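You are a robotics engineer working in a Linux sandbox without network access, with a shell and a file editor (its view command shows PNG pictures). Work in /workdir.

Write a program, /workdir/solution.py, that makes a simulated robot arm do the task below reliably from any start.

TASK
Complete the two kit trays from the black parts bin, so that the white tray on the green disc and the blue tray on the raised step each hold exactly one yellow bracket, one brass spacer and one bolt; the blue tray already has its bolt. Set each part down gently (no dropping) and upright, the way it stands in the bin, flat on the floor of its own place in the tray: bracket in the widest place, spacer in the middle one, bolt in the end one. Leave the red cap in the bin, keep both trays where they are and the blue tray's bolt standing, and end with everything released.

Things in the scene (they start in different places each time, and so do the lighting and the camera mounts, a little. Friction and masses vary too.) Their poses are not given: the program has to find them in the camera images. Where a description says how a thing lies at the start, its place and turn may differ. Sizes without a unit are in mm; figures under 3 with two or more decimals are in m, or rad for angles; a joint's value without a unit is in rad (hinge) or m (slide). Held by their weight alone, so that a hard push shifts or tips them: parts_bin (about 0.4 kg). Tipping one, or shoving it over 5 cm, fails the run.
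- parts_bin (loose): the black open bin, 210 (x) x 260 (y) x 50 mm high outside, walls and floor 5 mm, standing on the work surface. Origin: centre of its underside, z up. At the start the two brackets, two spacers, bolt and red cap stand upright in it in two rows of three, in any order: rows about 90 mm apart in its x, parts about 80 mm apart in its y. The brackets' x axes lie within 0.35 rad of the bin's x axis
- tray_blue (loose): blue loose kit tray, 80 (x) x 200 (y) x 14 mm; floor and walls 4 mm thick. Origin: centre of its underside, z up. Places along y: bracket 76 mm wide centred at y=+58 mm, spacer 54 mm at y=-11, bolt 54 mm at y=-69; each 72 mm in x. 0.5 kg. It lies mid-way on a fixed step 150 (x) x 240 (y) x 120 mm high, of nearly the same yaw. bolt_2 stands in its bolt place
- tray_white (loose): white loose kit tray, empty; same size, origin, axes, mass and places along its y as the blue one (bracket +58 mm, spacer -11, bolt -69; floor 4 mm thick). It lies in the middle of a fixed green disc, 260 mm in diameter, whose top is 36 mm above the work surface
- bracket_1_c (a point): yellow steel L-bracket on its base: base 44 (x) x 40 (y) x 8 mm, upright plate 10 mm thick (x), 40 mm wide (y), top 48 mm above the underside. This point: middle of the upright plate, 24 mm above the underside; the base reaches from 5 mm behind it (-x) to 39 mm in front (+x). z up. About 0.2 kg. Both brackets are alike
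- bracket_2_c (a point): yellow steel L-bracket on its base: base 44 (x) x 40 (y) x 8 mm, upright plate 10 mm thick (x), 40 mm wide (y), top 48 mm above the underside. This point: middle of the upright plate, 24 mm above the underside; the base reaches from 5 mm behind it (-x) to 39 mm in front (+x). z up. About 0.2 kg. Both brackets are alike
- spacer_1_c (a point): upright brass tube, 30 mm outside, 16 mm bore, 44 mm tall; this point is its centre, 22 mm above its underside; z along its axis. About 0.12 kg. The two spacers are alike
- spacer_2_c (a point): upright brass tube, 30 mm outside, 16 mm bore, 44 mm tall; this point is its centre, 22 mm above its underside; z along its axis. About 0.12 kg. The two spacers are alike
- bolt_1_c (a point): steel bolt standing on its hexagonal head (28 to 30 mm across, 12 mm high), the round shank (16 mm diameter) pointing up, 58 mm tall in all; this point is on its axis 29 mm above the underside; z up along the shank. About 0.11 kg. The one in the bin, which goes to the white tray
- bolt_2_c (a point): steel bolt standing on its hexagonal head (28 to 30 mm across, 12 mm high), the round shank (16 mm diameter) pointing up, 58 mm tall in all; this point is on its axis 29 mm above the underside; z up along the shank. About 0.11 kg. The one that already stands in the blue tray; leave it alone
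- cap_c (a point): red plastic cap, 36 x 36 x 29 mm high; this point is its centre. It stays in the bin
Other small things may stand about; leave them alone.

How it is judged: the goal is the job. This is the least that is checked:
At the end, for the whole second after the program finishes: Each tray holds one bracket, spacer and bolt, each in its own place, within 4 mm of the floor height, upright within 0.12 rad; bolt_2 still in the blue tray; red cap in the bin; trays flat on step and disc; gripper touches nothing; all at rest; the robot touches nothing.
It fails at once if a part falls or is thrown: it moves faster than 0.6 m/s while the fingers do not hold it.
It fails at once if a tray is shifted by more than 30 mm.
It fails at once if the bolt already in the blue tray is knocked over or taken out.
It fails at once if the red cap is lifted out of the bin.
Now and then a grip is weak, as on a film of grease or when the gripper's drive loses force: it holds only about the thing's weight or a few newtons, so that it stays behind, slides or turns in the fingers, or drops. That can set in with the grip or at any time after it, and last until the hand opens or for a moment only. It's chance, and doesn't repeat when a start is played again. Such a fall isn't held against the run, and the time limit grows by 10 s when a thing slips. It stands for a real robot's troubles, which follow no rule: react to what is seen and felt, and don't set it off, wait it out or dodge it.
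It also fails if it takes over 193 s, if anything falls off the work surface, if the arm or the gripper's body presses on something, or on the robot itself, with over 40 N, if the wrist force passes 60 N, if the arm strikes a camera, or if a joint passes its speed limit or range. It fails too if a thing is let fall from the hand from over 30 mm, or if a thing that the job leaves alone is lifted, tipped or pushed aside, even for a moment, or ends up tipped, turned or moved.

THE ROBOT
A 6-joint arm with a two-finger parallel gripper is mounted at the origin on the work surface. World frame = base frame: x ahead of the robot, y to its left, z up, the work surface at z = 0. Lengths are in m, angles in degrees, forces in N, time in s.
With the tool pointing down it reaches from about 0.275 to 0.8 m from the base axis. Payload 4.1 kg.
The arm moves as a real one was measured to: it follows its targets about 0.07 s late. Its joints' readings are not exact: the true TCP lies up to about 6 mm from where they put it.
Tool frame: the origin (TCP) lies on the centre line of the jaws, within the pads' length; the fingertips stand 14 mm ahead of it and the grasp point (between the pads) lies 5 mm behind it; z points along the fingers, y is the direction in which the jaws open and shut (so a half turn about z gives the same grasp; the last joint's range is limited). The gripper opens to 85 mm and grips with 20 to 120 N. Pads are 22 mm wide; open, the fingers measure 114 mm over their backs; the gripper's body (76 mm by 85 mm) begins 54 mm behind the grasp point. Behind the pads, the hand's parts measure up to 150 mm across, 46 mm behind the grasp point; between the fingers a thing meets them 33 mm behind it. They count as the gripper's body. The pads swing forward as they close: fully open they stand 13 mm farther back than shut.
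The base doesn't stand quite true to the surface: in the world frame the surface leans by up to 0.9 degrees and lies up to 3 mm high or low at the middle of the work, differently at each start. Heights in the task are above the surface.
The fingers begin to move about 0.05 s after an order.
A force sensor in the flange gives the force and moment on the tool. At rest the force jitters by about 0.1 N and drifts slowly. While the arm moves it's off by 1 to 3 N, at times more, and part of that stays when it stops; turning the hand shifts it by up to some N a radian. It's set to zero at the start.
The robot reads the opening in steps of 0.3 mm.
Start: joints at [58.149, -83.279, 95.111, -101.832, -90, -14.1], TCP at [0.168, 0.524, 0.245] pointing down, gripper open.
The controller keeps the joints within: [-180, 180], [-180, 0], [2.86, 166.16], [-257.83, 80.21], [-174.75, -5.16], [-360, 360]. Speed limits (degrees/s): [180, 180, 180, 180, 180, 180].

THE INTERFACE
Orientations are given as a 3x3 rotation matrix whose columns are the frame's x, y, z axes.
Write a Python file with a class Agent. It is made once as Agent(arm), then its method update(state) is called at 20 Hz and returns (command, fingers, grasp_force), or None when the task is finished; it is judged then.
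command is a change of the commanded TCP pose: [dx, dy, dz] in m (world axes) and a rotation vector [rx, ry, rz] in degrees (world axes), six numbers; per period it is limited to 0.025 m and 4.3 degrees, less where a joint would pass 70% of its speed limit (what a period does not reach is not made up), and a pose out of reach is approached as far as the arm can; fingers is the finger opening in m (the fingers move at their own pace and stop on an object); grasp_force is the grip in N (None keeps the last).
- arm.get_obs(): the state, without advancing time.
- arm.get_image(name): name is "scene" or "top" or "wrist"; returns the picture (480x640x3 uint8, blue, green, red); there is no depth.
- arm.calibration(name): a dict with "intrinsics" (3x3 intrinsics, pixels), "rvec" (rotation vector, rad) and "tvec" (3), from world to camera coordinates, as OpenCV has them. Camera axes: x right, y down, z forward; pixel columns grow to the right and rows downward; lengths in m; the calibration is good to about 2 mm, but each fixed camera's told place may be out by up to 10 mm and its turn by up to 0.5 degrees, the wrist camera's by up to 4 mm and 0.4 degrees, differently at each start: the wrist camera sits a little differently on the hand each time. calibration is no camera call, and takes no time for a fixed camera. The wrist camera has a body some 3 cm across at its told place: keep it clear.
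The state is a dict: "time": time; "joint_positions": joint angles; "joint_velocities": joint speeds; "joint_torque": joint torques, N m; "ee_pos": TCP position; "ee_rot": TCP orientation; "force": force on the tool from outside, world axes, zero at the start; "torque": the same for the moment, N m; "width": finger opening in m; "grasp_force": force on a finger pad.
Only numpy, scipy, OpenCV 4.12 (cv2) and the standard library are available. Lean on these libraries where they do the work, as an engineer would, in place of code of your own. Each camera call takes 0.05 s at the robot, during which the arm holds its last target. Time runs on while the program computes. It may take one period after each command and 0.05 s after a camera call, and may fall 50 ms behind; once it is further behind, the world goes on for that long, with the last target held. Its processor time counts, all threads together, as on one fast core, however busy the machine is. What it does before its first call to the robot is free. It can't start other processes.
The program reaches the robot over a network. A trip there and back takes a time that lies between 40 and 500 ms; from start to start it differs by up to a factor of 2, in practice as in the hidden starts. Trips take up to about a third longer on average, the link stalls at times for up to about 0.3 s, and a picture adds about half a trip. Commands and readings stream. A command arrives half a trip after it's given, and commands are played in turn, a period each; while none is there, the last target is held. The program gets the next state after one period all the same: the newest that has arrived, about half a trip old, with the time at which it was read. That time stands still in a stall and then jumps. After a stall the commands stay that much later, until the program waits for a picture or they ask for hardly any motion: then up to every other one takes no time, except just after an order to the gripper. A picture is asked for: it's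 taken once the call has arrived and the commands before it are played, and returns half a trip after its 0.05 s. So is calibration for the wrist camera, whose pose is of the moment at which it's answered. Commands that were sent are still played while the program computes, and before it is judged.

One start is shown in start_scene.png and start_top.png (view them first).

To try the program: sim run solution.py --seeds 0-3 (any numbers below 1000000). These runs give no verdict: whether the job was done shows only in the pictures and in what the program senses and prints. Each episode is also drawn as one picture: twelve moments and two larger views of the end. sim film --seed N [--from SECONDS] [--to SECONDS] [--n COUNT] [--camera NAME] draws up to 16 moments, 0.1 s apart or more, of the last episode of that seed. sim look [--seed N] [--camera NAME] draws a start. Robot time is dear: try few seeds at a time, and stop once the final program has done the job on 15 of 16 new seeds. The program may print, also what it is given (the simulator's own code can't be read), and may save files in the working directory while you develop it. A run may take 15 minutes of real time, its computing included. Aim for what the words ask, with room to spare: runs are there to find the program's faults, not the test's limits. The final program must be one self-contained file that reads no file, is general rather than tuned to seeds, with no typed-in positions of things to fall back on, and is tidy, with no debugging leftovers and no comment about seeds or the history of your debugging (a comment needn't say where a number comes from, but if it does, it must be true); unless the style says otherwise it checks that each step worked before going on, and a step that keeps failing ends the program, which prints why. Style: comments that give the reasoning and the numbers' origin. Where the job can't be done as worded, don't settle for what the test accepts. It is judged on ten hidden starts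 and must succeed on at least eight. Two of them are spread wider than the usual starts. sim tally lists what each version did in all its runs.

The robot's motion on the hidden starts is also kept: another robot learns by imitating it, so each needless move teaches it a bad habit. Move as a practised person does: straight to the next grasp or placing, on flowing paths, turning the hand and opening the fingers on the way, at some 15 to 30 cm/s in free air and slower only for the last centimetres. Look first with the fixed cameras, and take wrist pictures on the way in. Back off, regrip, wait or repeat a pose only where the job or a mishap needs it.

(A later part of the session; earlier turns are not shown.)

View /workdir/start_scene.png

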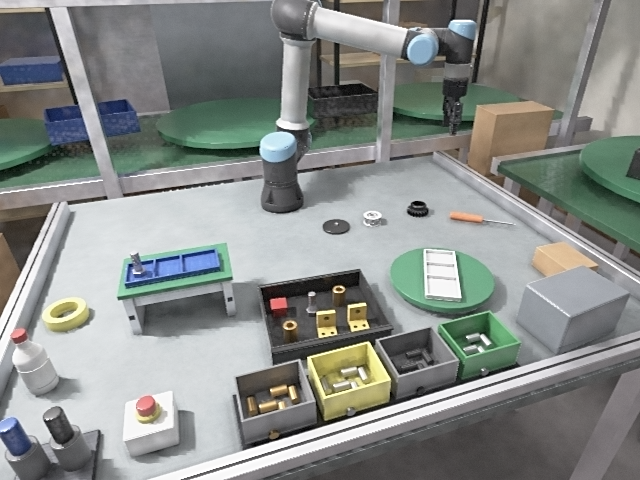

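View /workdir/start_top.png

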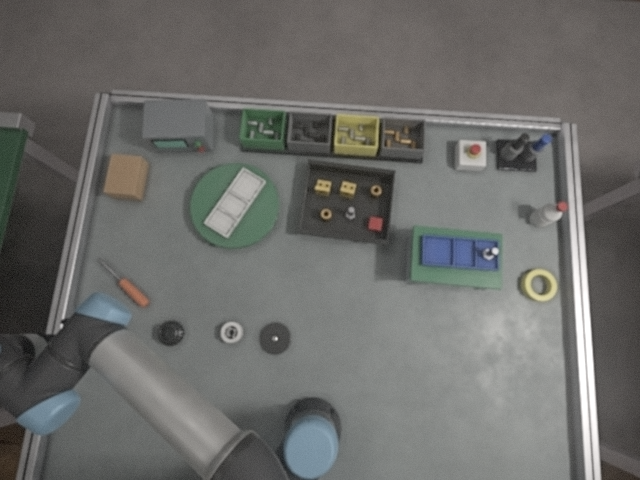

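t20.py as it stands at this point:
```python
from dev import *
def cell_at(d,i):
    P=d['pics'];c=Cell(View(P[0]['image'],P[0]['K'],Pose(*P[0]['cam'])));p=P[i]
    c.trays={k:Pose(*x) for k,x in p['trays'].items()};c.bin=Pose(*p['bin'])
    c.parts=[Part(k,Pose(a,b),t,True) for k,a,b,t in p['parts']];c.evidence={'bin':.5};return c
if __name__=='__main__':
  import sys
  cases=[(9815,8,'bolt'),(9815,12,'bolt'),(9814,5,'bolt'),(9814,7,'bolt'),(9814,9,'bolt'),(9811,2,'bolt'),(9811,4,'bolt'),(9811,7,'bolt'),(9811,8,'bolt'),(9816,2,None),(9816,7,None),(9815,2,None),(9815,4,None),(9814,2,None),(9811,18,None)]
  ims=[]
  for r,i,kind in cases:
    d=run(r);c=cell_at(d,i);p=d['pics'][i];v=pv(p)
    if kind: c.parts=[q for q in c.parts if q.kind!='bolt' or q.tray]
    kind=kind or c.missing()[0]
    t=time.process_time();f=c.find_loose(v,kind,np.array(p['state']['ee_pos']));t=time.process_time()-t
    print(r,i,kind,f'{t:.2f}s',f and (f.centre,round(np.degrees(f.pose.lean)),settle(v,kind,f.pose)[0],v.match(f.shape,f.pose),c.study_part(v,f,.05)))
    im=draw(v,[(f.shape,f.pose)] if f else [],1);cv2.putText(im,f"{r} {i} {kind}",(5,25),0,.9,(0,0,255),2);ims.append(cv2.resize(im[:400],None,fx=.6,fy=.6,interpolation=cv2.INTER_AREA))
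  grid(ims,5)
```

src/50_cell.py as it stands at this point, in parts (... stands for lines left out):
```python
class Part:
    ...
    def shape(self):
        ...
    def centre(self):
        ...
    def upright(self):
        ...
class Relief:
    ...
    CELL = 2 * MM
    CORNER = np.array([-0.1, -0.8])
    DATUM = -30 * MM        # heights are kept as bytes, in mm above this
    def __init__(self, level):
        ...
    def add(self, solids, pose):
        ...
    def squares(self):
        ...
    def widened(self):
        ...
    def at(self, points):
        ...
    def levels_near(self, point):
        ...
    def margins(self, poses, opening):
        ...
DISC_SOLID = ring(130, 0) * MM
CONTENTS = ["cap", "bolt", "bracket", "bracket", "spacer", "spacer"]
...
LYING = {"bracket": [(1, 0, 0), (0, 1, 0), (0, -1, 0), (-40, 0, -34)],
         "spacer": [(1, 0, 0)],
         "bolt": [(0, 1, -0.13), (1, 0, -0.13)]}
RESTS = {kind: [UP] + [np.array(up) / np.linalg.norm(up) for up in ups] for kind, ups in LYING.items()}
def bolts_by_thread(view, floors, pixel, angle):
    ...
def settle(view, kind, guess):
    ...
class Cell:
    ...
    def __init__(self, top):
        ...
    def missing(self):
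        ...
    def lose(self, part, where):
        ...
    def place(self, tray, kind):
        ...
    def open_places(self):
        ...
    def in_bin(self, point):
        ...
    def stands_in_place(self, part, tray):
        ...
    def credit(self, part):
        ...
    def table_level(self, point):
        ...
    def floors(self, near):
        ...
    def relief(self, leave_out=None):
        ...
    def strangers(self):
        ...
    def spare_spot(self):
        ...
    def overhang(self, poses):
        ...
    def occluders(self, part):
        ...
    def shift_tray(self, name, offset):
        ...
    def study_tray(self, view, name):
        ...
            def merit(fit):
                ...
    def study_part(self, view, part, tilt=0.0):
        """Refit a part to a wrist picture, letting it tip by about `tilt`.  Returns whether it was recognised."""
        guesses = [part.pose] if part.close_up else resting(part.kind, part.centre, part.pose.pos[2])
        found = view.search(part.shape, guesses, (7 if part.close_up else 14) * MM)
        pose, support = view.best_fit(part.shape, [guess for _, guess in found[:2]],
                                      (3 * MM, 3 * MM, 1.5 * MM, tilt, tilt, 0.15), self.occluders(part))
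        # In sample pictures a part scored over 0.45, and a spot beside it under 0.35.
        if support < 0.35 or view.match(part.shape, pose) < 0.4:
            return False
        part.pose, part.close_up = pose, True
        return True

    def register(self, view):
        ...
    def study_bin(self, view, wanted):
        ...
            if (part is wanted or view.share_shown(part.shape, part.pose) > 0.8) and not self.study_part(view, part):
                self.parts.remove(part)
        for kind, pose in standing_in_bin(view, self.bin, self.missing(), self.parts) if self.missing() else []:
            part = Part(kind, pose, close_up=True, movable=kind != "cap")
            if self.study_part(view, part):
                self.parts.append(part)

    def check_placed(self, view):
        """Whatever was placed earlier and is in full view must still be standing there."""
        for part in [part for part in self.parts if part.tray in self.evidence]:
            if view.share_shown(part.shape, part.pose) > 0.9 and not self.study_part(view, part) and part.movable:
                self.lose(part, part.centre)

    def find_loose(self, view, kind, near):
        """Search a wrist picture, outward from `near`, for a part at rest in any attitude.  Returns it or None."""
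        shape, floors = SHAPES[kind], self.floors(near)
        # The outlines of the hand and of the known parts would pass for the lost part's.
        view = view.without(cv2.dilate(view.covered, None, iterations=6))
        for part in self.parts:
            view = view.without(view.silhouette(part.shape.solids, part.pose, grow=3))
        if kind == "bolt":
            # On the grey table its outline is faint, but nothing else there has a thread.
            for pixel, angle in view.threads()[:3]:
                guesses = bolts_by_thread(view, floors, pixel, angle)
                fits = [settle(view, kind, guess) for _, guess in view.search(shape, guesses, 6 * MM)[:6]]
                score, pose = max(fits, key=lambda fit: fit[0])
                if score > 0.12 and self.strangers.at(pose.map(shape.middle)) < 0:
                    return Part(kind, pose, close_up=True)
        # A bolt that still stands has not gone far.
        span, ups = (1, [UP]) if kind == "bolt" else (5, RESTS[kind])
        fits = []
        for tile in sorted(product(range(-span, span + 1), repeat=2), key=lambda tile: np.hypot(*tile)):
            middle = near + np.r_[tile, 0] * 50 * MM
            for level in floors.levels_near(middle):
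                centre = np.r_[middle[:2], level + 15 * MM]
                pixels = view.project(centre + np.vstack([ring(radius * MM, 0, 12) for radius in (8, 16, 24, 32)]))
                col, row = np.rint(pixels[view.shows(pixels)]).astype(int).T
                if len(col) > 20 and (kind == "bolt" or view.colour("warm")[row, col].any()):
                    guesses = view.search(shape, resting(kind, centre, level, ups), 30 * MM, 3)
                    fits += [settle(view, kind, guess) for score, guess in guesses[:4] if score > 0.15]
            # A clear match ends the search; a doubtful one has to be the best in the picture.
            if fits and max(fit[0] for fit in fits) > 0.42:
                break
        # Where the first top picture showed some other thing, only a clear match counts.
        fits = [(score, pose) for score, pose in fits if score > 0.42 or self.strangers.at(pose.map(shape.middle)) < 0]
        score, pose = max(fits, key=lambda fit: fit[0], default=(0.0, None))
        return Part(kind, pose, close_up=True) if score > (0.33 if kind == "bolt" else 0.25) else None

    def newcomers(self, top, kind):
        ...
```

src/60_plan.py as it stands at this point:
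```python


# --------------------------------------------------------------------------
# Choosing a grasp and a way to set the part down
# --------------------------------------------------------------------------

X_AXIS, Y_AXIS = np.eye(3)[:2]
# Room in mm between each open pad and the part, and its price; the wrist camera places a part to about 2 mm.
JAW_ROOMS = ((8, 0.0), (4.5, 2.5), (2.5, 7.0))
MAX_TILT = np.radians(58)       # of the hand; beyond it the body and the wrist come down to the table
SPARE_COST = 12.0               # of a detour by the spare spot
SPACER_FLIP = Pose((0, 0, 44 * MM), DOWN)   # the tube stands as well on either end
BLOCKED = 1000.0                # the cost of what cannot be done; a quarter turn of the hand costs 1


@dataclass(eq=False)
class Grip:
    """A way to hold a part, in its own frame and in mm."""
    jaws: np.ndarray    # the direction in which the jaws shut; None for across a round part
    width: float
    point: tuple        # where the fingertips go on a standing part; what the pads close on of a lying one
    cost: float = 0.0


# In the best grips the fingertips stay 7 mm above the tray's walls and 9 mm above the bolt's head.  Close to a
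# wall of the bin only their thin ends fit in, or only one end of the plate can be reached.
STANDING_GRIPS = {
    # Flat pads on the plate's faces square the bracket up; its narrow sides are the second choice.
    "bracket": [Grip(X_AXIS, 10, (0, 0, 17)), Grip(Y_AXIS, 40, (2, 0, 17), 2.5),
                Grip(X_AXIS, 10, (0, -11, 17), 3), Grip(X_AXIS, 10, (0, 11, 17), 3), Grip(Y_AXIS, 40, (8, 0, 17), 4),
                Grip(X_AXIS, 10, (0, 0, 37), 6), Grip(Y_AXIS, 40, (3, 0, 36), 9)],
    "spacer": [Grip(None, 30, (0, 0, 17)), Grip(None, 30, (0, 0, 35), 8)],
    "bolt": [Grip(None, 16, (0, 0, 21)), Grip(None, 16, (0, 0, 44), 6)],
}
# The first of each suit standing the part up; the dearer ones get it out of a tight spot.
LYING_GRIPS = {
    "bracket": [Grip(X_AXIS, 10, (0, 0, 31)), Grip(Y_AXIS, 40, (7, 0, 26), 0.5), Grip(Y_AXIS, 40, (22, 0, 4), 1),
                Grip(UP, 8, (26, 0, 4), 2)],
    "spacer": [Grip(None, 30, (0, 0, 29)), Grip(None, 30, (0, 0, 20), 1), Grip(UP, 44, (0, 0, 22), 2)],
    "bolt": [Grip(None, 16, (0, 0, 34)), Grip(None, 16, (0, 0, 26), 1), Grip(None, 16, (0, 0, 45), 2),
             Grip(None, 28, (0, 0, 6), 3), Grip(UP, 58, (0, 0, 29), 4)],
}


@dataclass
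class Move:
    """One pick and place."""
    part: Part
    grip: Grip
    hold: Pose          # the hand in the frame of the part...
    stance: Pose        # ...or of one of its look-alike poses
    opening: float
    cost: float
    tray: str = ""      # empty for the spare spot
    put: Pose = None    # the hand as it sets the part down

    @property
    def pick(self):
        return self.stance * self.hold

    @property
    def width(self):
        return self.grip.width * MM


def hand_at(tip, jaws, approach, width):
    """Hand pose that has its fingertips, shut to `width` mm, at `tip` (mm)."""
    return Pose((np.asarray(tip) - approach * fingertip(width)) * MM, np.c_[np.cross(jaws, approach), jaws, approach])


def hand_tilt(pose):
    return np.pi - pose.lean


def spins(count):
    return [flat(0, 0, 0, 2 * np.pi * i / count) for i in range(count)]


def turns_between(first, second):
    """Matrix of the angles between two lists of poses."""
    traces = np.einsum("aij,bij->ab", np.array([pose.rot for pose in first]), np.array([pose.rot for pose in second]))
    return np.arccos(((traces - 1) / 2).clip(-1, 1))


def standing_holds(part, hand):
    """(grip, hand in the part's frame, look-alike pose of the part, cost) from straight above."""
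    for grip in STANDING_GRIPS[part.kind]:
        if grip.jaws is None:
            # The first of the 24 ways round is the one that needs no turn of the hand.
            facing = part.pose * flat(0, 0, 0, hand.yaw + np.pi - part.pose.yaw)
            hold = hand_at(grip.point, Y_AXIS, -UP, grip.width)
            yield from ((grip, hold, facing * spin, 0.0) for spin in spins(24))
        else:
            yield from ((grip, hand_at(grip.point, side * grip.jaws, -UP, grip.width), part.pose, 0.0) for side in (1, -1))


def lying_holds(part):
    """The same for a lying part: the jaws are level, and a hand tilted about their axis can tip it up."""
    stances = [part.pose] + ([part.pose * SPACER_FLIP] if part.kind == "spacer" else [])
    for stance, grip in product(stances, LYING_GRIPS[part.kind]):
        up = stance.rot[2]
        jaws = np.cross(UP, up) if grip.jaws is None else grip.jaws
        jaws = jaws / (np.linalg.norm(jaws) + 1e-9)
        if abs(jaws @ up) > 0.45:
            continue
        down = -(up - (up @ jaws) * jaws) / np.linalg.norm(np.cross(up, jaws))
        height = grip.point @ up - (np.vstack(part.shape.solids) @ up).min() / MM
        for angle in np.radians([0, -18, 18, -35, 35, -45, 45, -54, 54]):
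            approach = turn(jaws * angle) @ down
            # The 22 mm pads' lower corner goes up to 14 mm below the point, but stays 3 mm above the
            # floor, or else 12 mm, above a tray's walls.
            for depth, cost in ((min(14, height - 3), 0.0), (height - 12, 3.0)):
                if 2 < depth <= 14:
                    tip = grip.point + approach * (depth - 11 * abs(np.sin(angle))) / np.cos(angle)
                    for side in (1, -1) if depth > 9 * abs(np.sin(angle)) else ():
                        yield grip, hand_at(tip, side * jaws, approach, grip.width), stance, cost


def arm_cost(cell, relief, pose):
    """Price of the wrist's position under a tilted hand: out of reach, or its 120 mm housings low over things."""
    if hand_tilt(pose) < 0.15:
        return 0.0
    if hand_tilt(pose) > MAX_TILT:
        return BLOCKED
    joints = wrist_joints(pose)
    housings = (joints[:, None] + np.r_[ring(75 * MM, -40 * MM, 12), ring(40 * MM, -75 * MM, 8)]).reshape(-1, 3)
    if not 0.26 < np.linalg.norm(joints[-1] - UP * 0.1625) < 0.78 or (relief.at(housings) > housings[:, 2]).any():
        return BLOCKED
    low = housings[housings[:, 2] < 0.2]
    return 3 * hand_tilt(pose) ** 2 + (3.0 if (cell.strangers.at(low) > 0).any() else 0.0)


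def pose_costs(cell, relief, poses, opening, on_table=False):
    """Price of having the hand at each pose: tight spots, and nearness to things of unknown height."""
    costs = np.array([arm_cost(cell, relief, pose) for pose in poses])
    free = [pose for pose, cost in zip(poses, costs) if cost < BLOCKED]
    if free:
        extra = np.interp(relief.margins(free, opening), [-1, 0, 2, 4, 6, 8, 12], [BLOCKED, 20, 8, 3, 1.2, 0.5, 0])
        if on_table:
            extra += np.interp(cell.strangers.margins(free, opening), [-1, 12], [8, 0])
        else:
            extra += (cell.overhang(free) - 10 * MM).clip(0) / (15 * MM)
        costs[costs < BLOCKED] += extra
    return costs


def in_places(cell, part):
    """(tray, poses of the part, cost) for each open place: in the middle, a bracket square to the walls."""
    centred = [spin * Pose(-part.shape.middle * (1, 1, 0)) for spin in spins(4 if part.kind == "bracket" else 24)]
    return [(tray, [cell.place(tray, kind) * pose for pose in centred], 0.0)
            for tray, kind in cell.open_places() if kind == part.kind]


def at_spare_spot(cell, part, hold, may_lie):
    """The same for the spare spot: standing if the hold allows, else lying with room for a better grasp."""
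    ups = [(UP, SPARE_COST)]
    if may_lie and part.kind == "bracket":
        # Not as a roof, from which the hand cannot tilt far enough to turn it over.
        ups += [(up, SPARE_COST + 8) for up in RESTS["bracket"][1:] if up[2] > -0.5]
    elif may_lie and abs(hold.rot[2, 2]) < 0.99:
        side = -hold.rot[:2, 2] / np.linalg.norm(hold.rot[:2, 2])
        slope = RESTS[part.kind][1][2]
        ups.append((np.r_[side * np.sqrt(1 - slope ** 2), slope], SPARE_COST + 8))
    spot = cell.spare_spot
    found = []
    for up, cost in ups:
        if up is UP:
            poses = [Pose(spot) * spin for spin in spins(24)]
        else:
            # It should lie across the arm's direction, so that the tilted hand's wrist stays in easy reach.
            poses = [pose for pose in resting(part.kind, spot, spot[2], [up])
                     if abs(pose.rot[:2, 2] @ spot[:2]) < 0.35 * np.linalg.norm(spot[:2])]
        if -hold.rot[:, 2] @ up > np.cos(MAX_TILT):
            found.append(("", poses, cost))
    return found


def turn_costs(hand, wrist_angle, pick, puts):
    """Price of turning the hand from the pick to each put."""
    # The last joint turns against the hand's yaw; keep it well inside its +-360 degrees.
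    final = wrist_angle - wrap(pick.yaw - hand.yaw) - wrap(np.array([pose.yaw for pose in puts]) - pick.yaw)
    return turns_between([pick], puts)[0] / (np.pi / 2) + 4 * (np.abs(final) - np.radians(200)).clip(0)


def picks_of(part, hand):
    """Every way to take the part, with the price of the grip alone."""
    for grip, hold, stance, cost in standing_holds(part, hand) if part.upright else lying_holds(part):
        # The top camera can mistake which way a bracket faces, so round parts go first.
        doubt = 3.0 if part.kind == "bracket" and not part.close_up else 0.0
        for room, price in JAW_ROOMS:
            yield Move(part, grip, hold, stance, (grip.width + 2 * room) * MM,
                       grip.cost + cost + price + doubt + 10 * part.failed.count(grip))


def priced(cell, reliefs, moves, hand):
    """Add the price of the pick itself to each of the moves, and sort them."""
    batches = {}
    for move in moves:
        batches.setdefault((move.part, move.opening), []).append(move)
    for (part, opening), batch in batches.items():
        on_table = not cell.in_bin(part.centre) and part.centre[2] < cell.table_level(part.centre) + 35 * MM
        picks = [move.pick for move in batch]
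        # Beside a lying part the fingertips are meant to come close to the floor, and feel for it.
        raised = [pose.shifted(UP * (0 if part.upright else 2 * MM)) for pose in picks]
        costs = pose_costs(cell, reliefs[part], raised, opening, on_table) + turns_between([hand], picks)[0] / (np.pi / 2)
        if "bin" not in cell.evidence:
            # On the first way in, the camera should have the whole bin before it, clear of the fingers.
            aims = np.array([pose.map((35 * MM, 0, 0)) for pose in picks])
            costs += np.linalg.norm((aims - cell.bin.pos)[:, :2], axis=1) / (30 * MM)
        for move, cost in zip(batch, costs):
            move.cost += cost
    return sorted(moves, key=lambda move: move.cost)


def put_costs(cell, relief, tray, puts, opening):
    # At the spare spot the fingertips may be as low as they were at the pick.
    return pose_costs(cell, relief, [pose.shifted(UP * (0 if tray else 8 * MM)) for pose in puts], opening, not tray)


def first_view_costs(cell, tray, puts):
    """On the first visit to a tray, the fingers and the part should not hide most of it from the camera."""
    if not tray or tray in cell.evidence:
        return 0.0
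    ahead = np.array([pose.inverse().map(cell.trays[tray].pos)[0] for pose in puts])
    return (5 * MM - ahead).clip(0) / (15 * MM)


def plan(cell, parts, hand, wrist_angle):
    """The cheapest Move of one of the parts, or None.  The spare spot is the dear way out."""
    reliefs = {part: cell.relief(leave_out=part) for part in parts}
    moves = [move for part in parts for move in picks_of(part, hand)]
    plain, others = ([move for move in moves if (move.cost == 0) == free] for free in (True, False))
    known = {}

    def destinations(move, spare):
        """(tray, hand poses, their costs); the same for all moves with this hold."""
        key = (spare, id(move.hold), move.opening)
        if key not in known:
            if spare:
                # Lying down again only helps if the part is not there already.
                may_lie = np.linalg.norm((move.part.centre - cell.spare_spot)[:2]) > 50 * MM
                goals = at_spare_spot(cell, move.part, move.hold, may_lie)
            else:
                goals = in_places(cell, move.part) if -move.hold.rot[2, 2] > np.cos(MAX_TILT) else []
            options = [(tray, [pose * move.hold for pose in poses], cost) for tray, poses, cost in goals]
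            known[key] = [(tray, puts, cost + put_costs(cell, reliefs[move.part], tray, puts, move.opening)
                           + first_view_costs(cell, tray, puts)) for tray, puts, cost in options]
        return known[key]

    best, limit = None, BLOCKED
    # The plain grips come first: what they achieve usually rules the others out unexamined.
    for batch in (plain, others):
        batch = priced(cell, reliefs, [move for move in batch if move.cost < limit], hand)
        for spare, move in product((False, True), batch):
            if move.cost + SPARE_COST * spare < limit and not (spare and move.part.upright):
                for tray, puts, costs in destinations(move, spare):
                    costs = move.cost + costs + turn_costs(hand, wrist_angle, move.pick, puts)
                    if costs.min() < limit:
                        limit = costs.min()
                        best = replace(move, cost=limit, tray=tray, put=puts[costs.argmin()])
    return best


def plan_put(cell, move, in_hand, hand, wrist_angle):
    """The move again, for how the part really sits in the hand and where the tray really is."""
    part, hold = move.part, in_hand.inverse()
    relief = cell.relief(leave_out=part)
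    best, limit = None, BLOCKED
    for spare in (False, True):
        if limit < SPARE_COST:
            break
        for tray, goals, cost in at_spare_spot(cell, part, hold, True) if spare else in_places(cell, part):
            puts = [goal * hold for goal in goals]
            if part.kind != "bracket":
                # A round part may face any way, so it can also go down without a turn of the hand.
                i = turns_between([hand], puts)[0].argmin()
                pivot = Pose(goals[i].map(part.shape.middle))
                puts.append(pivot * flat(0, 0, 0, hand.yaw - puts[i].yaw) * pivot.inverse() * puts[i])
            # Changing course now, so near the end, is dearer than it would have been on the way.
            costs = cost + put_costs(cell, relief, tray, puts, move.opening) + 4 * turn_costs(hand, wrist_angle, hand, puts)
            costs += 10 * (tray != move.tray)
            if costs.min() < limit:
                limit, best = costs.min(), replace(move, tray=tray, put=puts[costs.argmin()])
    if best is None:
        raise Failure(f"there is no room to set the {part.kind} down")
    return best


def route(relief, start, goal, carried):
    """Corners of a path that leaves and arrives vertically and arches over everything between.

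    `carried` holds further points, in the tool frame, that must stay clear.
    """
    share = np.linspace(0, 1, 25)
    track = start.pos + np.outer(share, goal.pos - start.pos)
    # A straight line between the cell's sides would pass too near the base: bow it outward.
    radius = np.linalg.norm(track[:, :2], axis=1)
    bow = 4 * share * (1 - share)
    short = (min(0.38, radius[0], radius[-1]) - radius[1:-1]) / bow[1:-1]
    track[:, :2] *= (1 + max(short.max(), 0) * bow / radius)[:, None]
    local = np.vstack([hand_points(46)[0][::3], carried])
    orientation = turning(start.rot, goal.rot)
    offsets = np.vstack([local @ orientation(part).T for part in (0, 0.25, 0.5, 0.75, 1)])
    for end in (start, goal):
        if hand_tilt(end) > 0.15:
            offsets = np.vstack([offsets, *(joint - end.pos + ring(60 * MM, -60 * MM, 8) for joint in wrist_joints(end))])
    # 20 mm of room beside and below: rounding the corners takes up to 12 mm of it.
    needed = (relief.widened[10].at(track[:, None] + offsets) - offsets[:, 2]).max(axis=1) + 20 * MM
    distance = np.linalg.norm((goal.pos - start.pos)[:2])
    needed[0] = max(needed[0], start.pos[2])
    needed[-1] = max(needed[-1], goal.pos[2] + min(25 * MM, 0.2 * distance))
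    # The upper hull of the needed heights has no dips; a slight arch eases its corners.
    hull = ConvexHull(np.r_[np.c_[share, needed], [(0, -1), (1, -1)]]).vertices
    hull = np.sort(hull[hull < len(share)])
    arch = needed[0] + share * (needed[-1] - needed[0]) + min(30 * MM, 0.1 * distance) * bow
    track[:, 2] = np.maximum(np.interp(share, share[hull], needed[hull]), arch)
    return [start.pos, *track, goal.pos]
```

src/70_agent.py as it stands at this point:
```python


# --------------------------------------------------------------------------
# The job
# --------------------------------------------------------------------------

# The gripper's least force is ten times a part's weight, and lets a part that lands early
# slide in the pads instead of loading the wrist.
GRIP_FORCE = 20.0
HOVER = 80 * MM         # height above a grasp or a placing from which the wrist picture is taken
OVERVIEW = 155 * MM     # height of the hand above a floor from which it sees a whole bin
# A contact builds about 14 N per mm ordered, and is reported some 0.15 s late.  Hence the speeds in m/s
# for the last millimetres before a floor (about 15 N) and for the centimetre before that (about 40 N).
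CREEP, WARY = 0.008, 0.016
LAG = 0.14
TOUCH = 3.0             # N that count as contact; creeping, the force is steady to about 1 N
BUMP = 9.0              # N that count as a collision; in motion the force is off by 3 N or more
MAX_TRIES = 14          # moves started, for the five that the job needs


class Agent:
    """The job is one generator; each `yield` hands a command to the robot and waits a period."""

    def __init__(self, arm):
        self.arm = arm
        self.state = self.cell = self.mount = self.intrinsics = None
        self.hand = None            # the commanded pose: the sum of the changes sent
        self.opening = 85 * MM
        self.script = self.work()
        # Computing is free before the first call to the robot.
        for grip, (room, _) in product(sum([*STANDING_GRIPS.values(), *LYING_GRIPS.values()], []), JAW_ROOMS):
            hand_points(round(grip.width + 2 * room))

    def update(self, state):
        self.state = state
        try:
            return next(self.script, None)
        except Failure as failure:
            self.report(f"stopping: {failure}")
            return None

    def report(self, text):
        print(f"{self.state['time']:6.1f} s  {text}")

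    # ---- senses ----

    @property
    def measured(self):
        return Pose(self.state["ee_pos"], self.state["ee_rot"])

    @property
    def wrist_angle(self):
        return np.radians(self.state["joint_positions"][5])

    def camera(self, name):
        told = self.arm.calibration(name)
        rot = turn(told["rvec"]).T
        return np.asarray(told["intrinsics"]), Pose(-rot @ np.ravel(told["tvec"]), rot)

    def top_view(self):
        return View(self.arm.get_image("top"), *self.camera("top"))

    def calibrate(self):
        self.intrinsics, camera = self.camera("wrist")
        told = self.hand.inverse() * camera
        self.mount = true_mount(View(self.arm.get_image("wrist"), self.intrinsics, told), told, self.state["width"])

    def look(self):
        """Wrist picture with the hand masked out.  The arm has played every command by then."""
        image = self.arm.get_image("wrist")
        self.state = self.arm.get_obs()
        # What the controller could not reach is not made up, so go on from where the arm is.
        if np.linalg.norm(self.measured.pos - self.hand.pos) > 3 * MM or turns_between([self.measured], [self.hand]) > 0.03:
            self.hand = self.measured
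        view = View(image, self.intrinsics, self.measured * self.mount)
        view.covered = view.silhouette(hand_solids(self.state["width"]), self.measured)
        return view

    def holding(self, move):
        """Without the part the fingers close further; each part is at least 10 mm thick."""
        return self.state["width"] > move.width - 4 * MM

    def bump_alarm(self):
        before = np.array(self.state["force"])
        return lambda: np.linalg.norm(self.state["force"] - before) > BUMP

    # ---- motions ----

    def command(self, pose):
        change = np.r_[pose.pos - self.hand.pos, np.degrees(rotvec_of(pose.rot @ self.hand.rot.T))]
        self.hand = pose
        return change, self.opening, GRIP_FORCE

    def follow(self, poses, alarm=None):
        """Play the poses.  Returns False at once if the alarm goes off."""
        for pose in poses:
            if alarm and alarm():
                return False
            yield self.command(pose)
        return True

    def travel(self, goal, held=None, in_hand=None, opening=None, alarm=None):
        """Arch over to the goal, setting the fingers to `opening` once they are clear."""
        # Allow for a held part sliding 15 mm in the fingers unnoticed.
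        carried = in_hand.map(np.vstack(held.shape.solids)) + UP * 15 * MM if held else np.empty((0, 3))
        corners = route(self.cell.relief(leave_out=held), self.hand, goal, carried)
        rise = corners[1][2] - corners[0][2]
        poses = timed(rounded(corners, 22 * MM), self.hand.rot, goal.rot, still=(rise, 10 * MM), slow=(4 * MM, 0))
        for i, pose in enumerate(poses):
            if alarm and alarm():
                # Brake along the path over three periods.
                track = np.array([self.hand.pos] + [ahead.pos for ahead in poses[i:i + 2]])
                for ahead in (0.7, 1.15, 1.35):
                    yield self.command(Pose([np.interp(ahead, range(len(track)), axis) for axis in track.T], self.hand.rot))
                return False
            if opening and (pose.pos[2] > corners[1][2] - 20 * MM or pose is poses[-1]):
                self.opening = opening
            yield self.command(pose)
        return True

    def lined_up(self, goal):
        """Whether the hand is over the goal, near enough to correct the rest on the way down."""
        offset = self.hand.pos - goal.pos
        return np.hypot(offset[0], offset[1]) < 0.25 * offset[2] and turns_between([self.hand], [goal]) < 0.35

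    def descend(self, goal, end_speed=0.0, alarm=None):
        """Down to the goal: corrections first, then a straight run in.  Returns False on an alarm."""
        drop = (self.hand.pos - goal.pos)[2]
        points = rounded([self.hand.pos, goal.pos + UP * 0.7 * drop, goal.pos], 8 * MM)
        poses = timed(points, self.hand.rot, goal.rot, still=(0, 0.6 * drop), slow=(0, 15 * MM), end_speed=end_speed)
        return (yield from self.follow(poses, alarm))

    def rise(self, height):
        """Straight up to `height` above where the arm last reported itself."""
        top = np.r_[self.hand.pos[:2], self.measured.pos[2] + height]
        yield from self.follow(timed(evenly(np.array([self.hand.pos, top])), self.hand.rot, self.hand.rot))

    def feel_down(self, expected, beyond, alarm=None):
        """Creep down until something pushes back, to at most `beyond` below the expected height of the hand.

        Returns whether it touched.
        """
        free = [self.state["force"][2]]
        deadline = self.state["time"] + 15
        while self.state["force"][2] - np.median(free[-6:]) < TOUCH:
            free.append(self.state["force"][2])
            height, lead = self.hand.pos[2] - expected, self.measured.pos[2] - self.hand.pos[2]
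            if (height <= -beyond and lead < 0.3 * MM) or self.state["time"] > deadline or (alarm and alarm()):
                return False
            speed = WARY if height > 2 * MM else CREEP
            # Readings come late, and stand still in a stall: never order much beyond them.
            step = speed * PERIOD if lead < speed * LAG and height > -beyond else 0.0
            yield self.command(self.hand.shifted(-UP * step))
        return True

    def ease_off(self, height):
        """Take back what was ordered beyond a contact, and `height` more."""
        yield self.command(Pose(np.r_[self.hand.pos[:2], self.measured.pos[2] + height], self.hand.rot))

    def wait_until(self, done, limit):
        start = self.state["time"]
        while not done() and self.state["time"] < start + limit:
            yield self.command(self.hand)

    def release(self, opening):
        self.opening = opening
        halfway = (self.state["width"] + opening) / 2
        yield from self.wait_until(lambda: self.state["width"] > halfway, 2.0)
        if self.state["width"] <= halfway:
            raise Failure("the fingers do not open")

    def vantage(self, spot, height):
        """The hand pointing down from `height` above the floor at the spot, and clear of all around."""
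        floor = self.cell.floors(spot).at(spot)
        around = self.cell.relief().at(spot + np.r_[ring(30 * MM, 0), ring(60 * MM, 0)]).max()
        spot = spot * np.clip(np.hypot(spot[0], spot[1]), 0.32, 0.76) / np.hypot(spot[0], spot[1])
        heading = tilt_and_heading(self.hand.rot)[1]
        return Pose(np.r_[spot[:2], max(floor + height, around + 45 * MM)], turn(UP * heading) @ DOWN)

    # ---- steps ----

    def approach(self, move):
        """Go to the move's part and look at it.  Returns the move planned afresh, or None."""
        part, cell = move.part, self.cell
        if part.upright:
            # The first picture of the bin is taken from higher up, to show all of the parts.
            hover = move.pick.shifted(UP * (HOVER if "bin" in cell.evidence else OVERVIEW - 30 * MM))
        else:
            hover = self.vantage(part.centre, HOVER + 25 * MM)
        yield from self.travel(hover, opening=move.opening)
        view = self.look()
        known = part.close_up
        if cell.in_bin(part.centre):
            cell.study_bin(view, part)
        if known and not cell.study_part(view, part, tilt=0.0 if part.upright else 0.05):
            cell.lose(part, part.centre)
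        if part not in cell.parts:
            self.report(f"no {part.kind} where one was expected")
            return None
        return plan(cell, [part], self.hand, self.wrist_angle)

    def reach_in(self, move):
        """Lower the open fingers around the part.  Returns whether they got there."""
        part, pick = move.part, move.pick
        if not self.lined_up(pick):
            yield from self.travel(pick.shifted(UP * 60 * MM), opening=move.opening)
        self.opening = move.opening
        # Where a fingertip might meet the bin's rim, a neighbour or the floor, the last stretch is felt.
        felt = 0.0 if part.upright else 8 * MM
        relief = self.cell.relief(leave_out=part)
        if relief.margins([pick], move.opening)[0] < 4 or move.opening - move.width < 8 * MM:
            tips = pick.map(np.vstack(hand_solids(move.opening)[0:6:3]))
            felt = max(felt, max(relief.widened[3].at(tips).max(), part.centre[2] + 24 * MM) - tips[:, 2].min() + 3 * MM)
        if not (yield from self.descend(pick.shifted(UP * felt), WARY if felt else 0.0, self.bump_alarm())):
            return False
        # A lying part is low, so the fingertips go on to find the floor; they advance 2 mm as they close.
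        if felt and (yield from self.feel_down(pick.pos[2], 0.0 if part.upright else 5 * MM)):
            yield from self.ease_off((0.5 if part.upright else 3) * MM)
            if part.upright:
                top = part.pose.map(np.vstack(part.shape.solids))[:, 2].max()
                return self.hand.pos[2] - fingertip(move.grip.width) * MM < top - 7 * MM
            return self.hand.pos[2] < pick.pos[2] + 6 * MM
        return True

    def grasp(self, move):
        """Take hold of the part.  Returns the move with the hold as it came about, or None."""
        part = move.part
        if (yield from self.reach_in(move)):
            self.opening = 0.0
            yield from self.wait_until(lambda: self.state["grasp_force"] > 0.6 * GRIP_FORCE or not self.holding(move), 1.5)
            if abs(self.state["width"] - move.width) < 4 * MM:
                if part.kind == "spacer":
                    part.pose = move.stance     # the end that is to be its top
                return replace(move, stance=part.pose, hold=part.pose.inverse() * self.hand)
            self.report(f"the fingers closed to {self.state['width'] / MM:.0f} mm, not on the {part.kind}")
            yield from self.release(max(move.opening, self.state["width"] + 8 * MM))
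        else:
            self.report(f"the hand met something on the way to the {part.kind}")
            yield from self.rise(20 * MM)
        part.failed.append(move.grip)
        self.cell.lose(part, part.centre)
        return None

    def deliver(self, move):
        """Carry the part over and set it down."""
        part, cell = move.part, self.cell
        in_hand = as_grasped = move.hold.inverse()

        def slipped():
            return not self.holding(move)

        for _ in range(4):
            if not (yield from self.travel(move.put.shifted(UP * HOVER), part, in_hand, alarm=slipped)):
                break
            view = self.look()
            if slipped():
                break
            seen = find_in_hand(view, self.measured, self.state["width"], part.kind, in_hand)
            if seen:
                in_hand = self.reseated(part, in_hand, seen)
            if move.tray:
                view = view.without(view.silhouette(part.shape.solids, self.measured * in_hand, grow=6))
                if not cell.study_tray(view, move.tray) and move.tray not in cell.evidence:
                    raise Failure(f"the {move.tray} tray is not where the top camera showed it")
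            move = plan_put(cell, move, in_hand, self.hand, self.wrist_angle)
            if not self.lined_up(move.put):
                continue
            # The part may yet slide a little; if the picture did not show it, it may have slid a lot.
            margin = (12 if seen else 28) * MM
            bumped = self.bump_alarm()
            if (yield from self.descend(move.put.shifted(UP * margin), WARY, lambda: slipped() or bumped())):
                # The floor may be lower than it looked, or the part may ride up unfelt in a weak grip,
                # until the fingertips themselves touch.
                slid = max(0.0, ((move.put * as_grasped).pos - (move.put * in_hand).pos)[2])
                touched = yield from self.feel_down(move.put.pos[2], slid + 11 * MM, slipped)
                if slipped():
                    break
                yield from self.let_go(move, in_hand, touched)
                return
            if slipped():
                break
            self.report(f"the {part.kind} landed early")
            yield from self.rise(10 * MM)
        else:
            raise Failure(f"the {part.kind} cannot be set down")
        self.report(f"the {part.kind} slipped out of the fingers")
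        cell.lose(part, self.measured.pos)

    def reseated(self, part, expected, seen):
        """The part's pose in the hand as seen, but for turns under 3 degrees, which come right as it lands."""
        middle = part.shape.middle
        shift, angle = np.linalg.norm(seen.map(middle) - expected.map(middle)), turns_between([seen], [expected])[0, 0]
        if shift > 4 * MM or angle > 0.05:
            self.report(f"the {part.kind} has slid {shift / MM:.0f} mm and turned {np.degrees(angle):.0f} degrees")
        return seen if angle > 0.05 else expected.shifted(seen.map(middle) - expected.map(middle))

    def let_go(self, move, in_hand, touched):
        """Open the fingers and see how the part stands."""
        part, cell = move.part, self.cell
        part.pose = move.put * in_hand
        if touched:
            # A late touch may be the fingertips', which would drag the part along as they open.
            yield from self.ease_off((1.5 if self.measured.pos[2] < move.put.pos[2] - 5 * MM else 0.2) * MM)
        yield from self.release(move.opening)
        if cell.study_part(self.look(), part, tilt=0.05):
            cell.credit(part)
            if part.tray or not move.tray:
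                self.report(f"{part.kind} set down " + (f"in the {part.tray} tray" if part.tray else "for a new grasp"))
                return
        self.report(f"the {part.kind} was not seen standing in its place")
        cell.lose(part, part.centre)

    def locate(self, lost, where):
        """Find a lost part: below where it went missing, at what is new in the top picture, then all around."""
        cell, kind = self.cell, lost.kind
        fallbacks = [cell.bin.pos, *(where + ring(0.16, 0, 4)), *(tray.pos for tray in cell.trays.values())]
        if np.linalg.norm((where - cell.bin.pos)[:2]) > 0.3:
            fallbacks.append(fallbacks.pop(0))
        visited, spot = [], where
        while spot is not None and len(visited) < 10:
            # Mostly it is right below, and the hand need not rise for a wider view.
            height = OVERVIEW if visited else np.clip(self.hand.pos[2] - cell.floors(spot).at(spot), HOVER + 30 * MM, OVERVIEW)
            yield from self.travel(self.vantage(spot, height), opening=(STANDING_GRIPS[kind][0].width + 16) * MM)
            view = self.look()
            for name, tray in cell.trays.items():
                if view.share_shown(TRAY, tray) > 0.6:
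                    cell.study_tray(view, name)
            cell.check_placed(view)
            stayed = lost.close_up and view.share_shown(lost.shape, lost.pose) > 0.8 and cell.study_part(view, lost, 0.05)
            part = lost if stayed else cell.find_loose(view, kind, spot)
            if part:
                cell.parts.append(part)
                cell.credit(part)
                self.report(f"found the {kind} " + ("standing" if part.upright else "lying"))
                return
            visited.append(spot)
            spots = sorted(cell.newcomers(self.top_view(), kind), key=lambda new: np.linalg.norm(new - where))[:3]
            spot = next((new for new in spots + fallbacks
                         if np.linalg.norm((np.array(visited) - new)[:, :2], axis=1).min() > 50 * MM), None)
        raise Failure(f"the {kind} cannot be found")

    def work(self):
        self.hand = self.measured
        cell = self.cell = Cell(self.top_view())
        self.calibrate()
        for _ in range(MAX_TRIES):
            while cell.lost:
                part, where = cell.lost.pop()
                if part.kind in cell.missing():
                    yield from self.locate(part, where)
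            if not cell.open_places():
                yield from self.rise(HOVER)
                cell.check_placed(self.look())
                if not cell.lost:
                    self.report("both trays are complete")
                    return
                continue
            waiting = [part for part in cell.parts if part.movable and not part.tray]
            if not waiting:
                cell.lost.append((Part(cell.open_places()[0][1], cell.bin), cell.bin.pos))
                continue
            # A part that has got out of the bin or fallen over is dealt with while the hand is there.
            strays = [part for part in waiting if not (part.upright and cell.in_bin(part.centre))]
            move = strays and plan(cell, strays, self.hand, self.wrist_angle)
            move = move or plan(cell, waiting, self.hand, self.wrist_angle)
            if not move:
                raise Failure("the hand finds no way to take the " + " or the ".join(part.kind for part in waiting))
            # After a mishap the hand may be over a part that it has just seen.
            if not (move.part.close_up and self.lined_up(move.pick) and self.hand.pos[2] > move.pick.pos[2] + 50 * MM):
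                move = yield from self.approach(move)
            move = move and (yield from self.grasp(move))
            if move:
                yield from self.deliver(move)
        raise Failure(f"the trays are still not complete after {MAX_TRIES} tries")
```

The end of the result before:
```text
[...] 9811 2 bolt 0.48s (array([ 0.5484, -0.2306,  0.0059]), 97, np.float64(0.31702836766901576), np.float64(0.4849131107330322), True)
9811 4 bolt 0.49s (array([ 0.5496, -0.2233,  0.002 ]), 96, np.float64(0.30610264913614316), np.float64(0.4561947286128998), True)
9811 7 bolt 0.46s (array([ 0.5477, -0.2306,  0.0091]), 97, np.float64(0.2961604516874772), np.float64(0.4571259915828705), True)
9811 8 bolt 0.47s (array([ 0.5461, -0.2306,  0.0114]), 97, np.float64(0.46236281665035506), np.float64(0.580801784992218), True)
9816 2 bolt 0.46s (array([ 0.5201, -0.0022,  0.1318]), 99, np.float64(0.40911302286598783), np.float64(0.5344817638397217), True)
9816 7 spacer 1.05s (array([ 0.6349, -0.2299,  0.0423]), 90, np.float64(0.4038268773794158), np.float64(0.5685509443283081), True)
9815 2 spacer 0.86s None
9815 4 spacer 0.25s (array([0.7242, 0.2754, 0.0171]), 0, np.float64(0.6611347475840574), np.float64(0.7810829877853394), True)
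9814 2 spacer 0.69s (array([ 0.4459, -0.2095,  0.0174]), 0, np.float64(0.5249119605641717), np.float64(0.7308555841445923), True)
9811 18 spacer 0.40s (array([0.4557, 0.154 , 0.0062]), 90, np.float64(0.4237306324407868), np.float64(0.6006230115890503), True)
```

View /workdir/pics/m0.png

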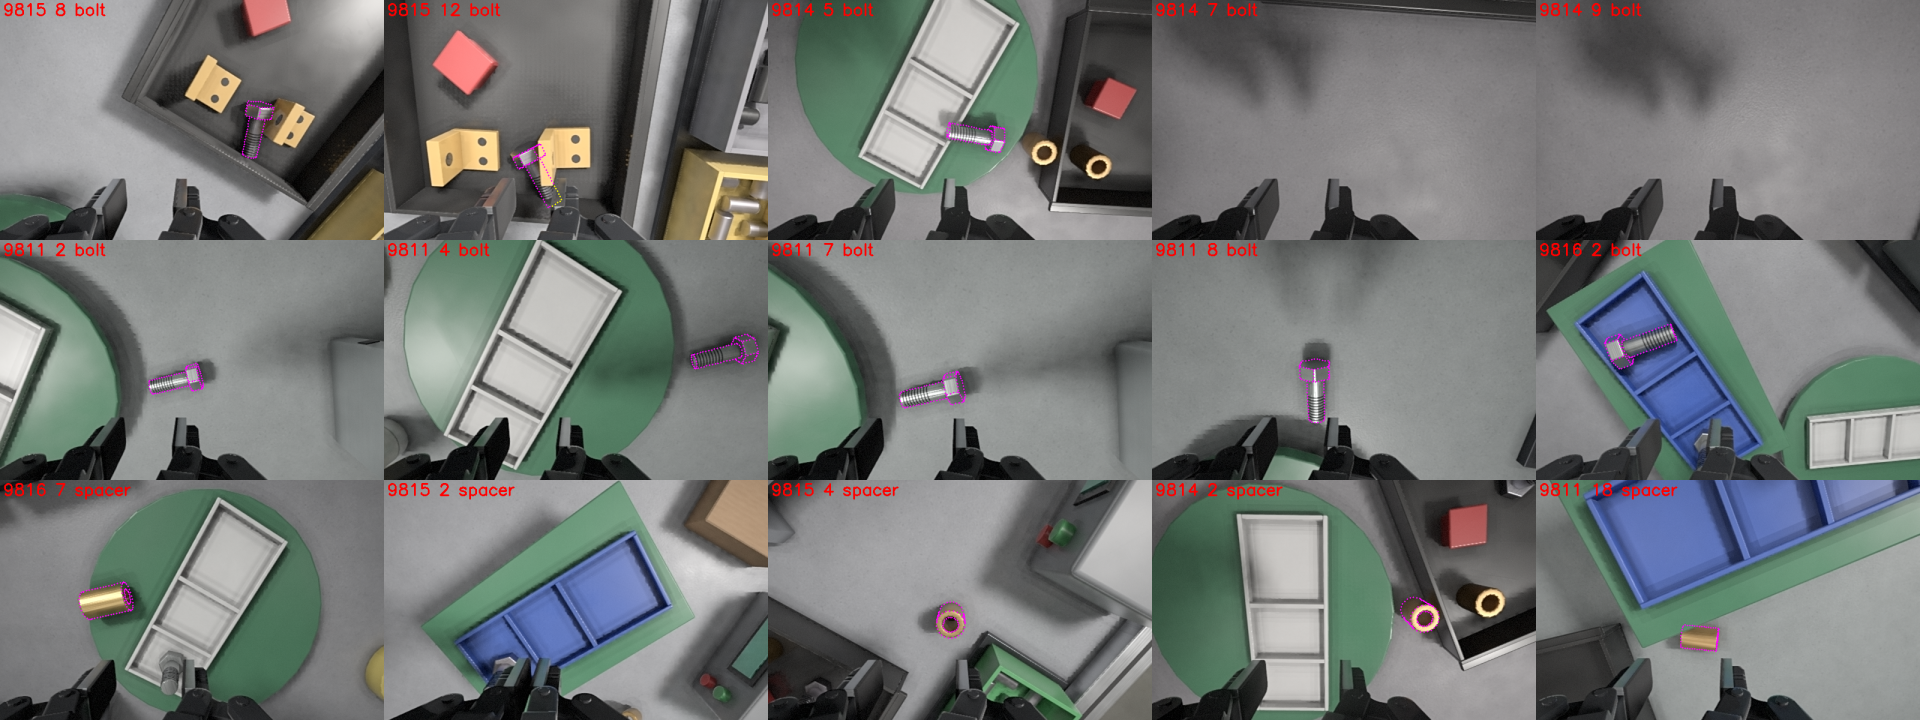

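```bash
cd /workdir && python3 - <<'E'
s=open('/workdir/src/50_cell.py').read()
a=s.index('        if kind == "bolt":\n            # On the grey');b=s.index('        for tile in sorted(')
s=s[:a]+'''        fits, span, ups = [], 5, RESTS[kind]
        if kind == "bolt":
            # Lying on the grey table its outline is faint, but its thread is as good as a second outline.
            for pixel, angle in view.threads()[:3]:
                guesses = view.search(shape, bolts_by_thread(view, floors, pixel, angle), 6 * MM)[:6]
                fits += [(2 * score, pose) for score, pose in (settle(view, kind, guess) for _, guess in guesses)
                         if self.strangers.at(pose.pos) < 0]
            span, ups = 1, [UP]     # if it still stands, it has not gone far
'''+s[b:]
s=s.replace('''    def check_placed(self, view):
        """Whatever was placed earlier and is in full view must still be standing there."""
        for part in [part for part in self.parts if part.tray in self.evidence]:
''','''    def check_others(self, view):
        """Parts seen from close before and now in full view must still be there; a falling one can knock them."""
        for part in [part for part in self.parts if (part.tray in self.evidence if part.tray else part.close_up)]:
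''')
s=s.replace('''        # In sample pictures a part scored over 0.45, and a spot beside it under 0.35.
        if support < 0.35 or view.match(part.shape, pose) < 0.4:''','''        # In sample pictures a part scored over 0.45 (a lying bolt barely), and a spot beside it under 0.35.
        if support < 0.35 or view.match(part.shape, pose) < (0.35 if part.kind == "bolt" and not part.upright else 0.4):''')
open('/workdir/src/50_cell.py','w').write(s)
s=open('/workdir/src/60_plan.py').read()
s=s.replace('''    "bolt": [Grip(None, 16, (0, 0, 34)), Grip(None, 16, (0, 0, 26), 1), Grip(None, 16, (0, 0, 45), 2),
             Grip(None, 28, (0, 0, 6), 3), Grip(UP, 58, (0, 0, 29), 4)],''','''    "bolt": [Grip(None, 16, (0, 0, 34)), Grip(None, 16, (0, 0, 45), 1.5), Grip(None, 28, (0, 0, 6), 3),
             Grip(UP, 58, (0, 0, 29), 4)],''')
open('/workdir/src/60_plan.py','w').write(s)
s=open('/workdir/src/70_agent.py').read()
s=s.replace('check_placed','check_others')
s=s.replace('''        if relief.margins([pick], move.opening)[0] < 4 or move.opening - move.width < 8 * MM:
            tips = pick.map(np.vstack(hand_solids(move.opening)[0:6:3]))
            felt = max(felt, max(relief.widened[3].at(tips).max(), part.centre[2] + 24 * MM) - tips[:, 2].min() + 3 * MM)
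''','''        tight = relief.margins([pick], move.opening)[0] < 4 or move.opening - move.width < 8 * MM
        fallen = any(other is not part and not other.upright and np.linalg.norm(other.centre - part.centre) < 70 * MM
                     for other in self.cell.parts)
        if tight or fallen:
            tips = pick.map(np.vstack(hand_solids(move.opening)[0:6:3]))
            highest = max(relief.widened[3].at(tips).max(), part.centre[2] + 24 * MM)
            felt = max(felt, highest - tips[:, 2].min() + 3 * MM)
''')
open('/workdir/src/70_agent.py','w').write(s)
E
python3 t20.py | cut -c1-110; cat > t22.py <<'E'
from t20 import *
d=run(9811)
for i in (12,13,14,15,16):
    p=d['pics'][i];s=p['state'];print(i,s['ee_pos'],tilt_and_heading(s['ee_rot']),np.round(s['joint_positions']),[(k,x[0]) for k,x in p['trays'].items()])
for st,hp,hr,o,t in d['log']:
    if 32<st['time']<46 and round(st['time']*20)%10==0: print(round(st['time'],1),hp,np.degrees(tilt_and_heading(hr)[0]).round(),np.degrees(tilt_and_heading(hr)[1]).round(),st['ee_pos']-hp,round(st['width'],3))
E
python3 t22.py
```

```text
9815 8 bolt 0.62s (array([ 0.6389, -0.0388,  0.0098]), 97, np.float64(0.34690607558452746), np.float64(0.51007
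9815 12 bolt 0.54s (array([ 0.6433, -0.0441,  0.0141]), 79, np.float64(0.1332603113413726), np.float64(0.36670
9814 5 bolt 0.64s (array([ 0.4617, -0.1288,  0.046 ]), 81, np.float64(0.28660888142530894), np.float64(0.46593
9814 7 bolt 0.26s None
9814 9 bolt 0.28s None
9811 2 bolt 0.61s (array([ 0.5484, -0.2306,  0.0059]), 97, np.float64(0.31702836766901576), np.float64(0.48491
9811 4 bolt 0.59s (array([ 0.5496, -0.2233,  0.002 ]), 96, np.float64(0.30610264913614316), np.float64(0.45619
9811 7 bolt 0.54s (array([ 0.5477, -0.2306,  0.0091]), 97, np.float64(0.2961604516874772), np.float64(0.457125
9811 8 bolt 0.54s (array([ 0.5461, -0.2306,  0.0114]), 97, np.float64(0.46236281665035506), np.float64(0.58080
9816 2 bolt 0.54s (array([ 0.5201, -0.0022,  0.1318]), 99, np.float64(0.40911302286598783), np.float64(0.53448
9816 7 spacer 1.07s (array([ 0.6349, -0.2299,  0.0423]), 90, np.float64(0.4038268773794158), np.float64(0.5685
9815 2 spacer 0.90s None
9815 4 spacer 0.26s (array([0.7242, 0.2754, 0.0171]), 0, np.float64(0.6611347475840574), np.float64(0.78108298
9814 2 spacer 0.67s (array([ 0.4459, -0.2095,  0.0174]), 0, np.float64(0.5249119605641717), np.float64(0.73085
9811 18 spacer 0.40s (array([0.4557, 0.154 , 0.0062]), 90, np.float64(0.4237306324407868), np.float64(0.600623
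12 [ 0.1823 -0.445   0.1041] (array([-0.0007, -0.0001,  0.    ]), np.float64(0.6478920160390566)) [ -84.  -85.  119. -125.  -90. -121.] [('white', array([ 0.5307, -0.429 ,  0.0374])), ('blue', array([0.565 , 0.064 , 0.1135]))]
13 [ 0.5777 -0.4653  0.1623] (array([-0.4715, -0.7757,  0.    ]), np.float64(-0.5464175570124603)) [ -56.  -62.  111. -188.  -71.  -16.] [('white', array([ 0.5307, -0.429 ,  0.0374])), ('blue', array([0.565 , 0.064 , 0.1135]))]
14 [ 0.4675 -0.3814  0.17  ] (array([-0.6746, -0.6077,  0.    ]), np.float64(-0.8371599859296046)) [ -54.  -77.  133. -198.  -85.   -4.] [('white', array([ 0.5283, -0.4323,  0.0398])), ('blue', array([0.565 , 0.064 , 0.1135]))]
15 [ 0.5774 -0.4636  0.1622] (array([-0.4704, -0.7762,  0.    ]), np.float64(-0.5451156295279136)) [ -56.  -62.  111. -188.  -71.  -16.] [('white', array([ 0.5314, -0.428 ,  0.0332])), ('blue', array([0.565 , 0.064 , 0.1135]))]
16 [ 0.5762 -0.4695  0.0844] (array([-0.4714, -0.7772,  0.    ]), np.float64(-0.5447198355808848)) [ -56.  -53.  112. -198.  -70.  -16.] [('white', array([ 0.5301, -0.4329,  0.0332])), ('blue', array([0.565 , 0.064 , 0.1135]))]
33.0 [ 0.1816 -0.4453  0.1028] [ 1. -1.  0.] 30.0 [0.0005 0.0003 0.0008] 0.032
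33.5 [ 0.1803 -0.4463  0.1005] [ 5. -7.  0.] 3.0 [0.0006 0.0004 0.001 ] 0.032
34.0 [ 0.1793 -0.4471  0.0986] [  9. -12.   0.] -23.0 [0.0005 0.0003 0.0009] 0.032
34.5 [ 0.1783 -0.4478  0.0967] [ 13. -17.   0.] -48.0 [0.0005 0.0004 0.001 ] 0.032
35.0 [ 0.1773 -0.4485  0.0948] [ 17. -22.   0.] -74.0 [0.0005 0.0003 0.001 ] 0.032
35.5 [ 0.1763 -0.4492  0.0929] [ 21. -27.   0.] -99.0 [0.0005 0.0004 0.0009] 0.032
36.0 [ 0.1753 -0.45    0.0908] [ 26. -32.   0.] -126.0 [0.0006 0.0004 0.0011] 0.032
37.0 [ 0.1708 -0.4533  0.0278] [ 28. -35.   0.] -142.0 [-0.     -0.0003  0.0358] 0.032
37.5 [ 0.1708 -0.4533  0.0235] [ 28. -35.   0.] -142.0 [0.     0.0001 0.0023] 0.032
38.0 [ 0.1708 -0.4533  0.0191] [ 28. -35.   0.] -142.0 [ 0.     -0.      0.0013] 0.032
38.5 [ 0.1708 -0.4533  0.0163] [ 28. -35.   0.] -142.0 [ 0.     -0.      0.0009] 0.032
38.5 [ 0.1708 -0.4533  0.0159] [ 28. -35.   0.] -142.0 [ 0.     -0.      0.0013] 0.032
38.5 [ 0.1708 -0.4533  0.0159] [ 28. -35.   0.] -142.0 [ 0.     -0.      0.0013] 0.032
39.0 [ 0.1708 -0.4533  0.018 ] [ 28. -35.   0.] -142.0 [ 0.0001 -0.0001 -0.0033] 0.032
39.5 [ 0.1777 -0.4535  0.0691] [ 28. -35.   0.] -142.0 [-0.0066  0.0004 -0.0385] 0.015
40.0 [ 0.2544 -0.4558  0.1176] [ 20. -37.   0.] -127.0 [-0.0195  0.0006 -0.0091] 0.015
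40.5 [ 0.3058 -0.4573  0.1388] [ 11. -38.   0.] -109.0 [-0.019   0.0005 -0.0075] 0.015
41.5 [ 0.4123 -0.4605  0.1706] [ -7. -41.   0.] -72.0 [-0.0225  0.0007 -0.0055] 0.015
42.0 [ 0.467  -0.4622  0.1805] [-16. -43.   0.] -54.0 [-0.0229  0.0007 -0.0038] 0.015
42.5 [ 0.5301 -0.4641  0.1865] [-25. -44.   0.] -36.0 [-0.0315  0.0009 -0.0024] 0.015
43.5 [ 0.5495 -0.444   0.1805] [-30. -42.   0.] -35.0 [ 0.0235 -0.0179 -0.015 ] 0.015
44.0 [ 0.4687 -0.3823  0.1744] [-39. -35.   0.] -48.0 [ 0.0158 -0.0117  0.0192] 0.015
44.5 [ 0.4746 -0.3868  0.1741] [-38. -35.   0.] -48.0 [-0.007   0.0054 -0.0041] 0.015
45.0 [ 0.567  -0.4558  0.1849] [-27. -44.   0.] -32.0 [-0.0329  0.0247  0.0076] 0.015
46.0 [ 0.5762 -0.4695  0.1032] [-27. -45.   0.] -31.0 [-0.0001  0.      0.014 ] 0.015
```

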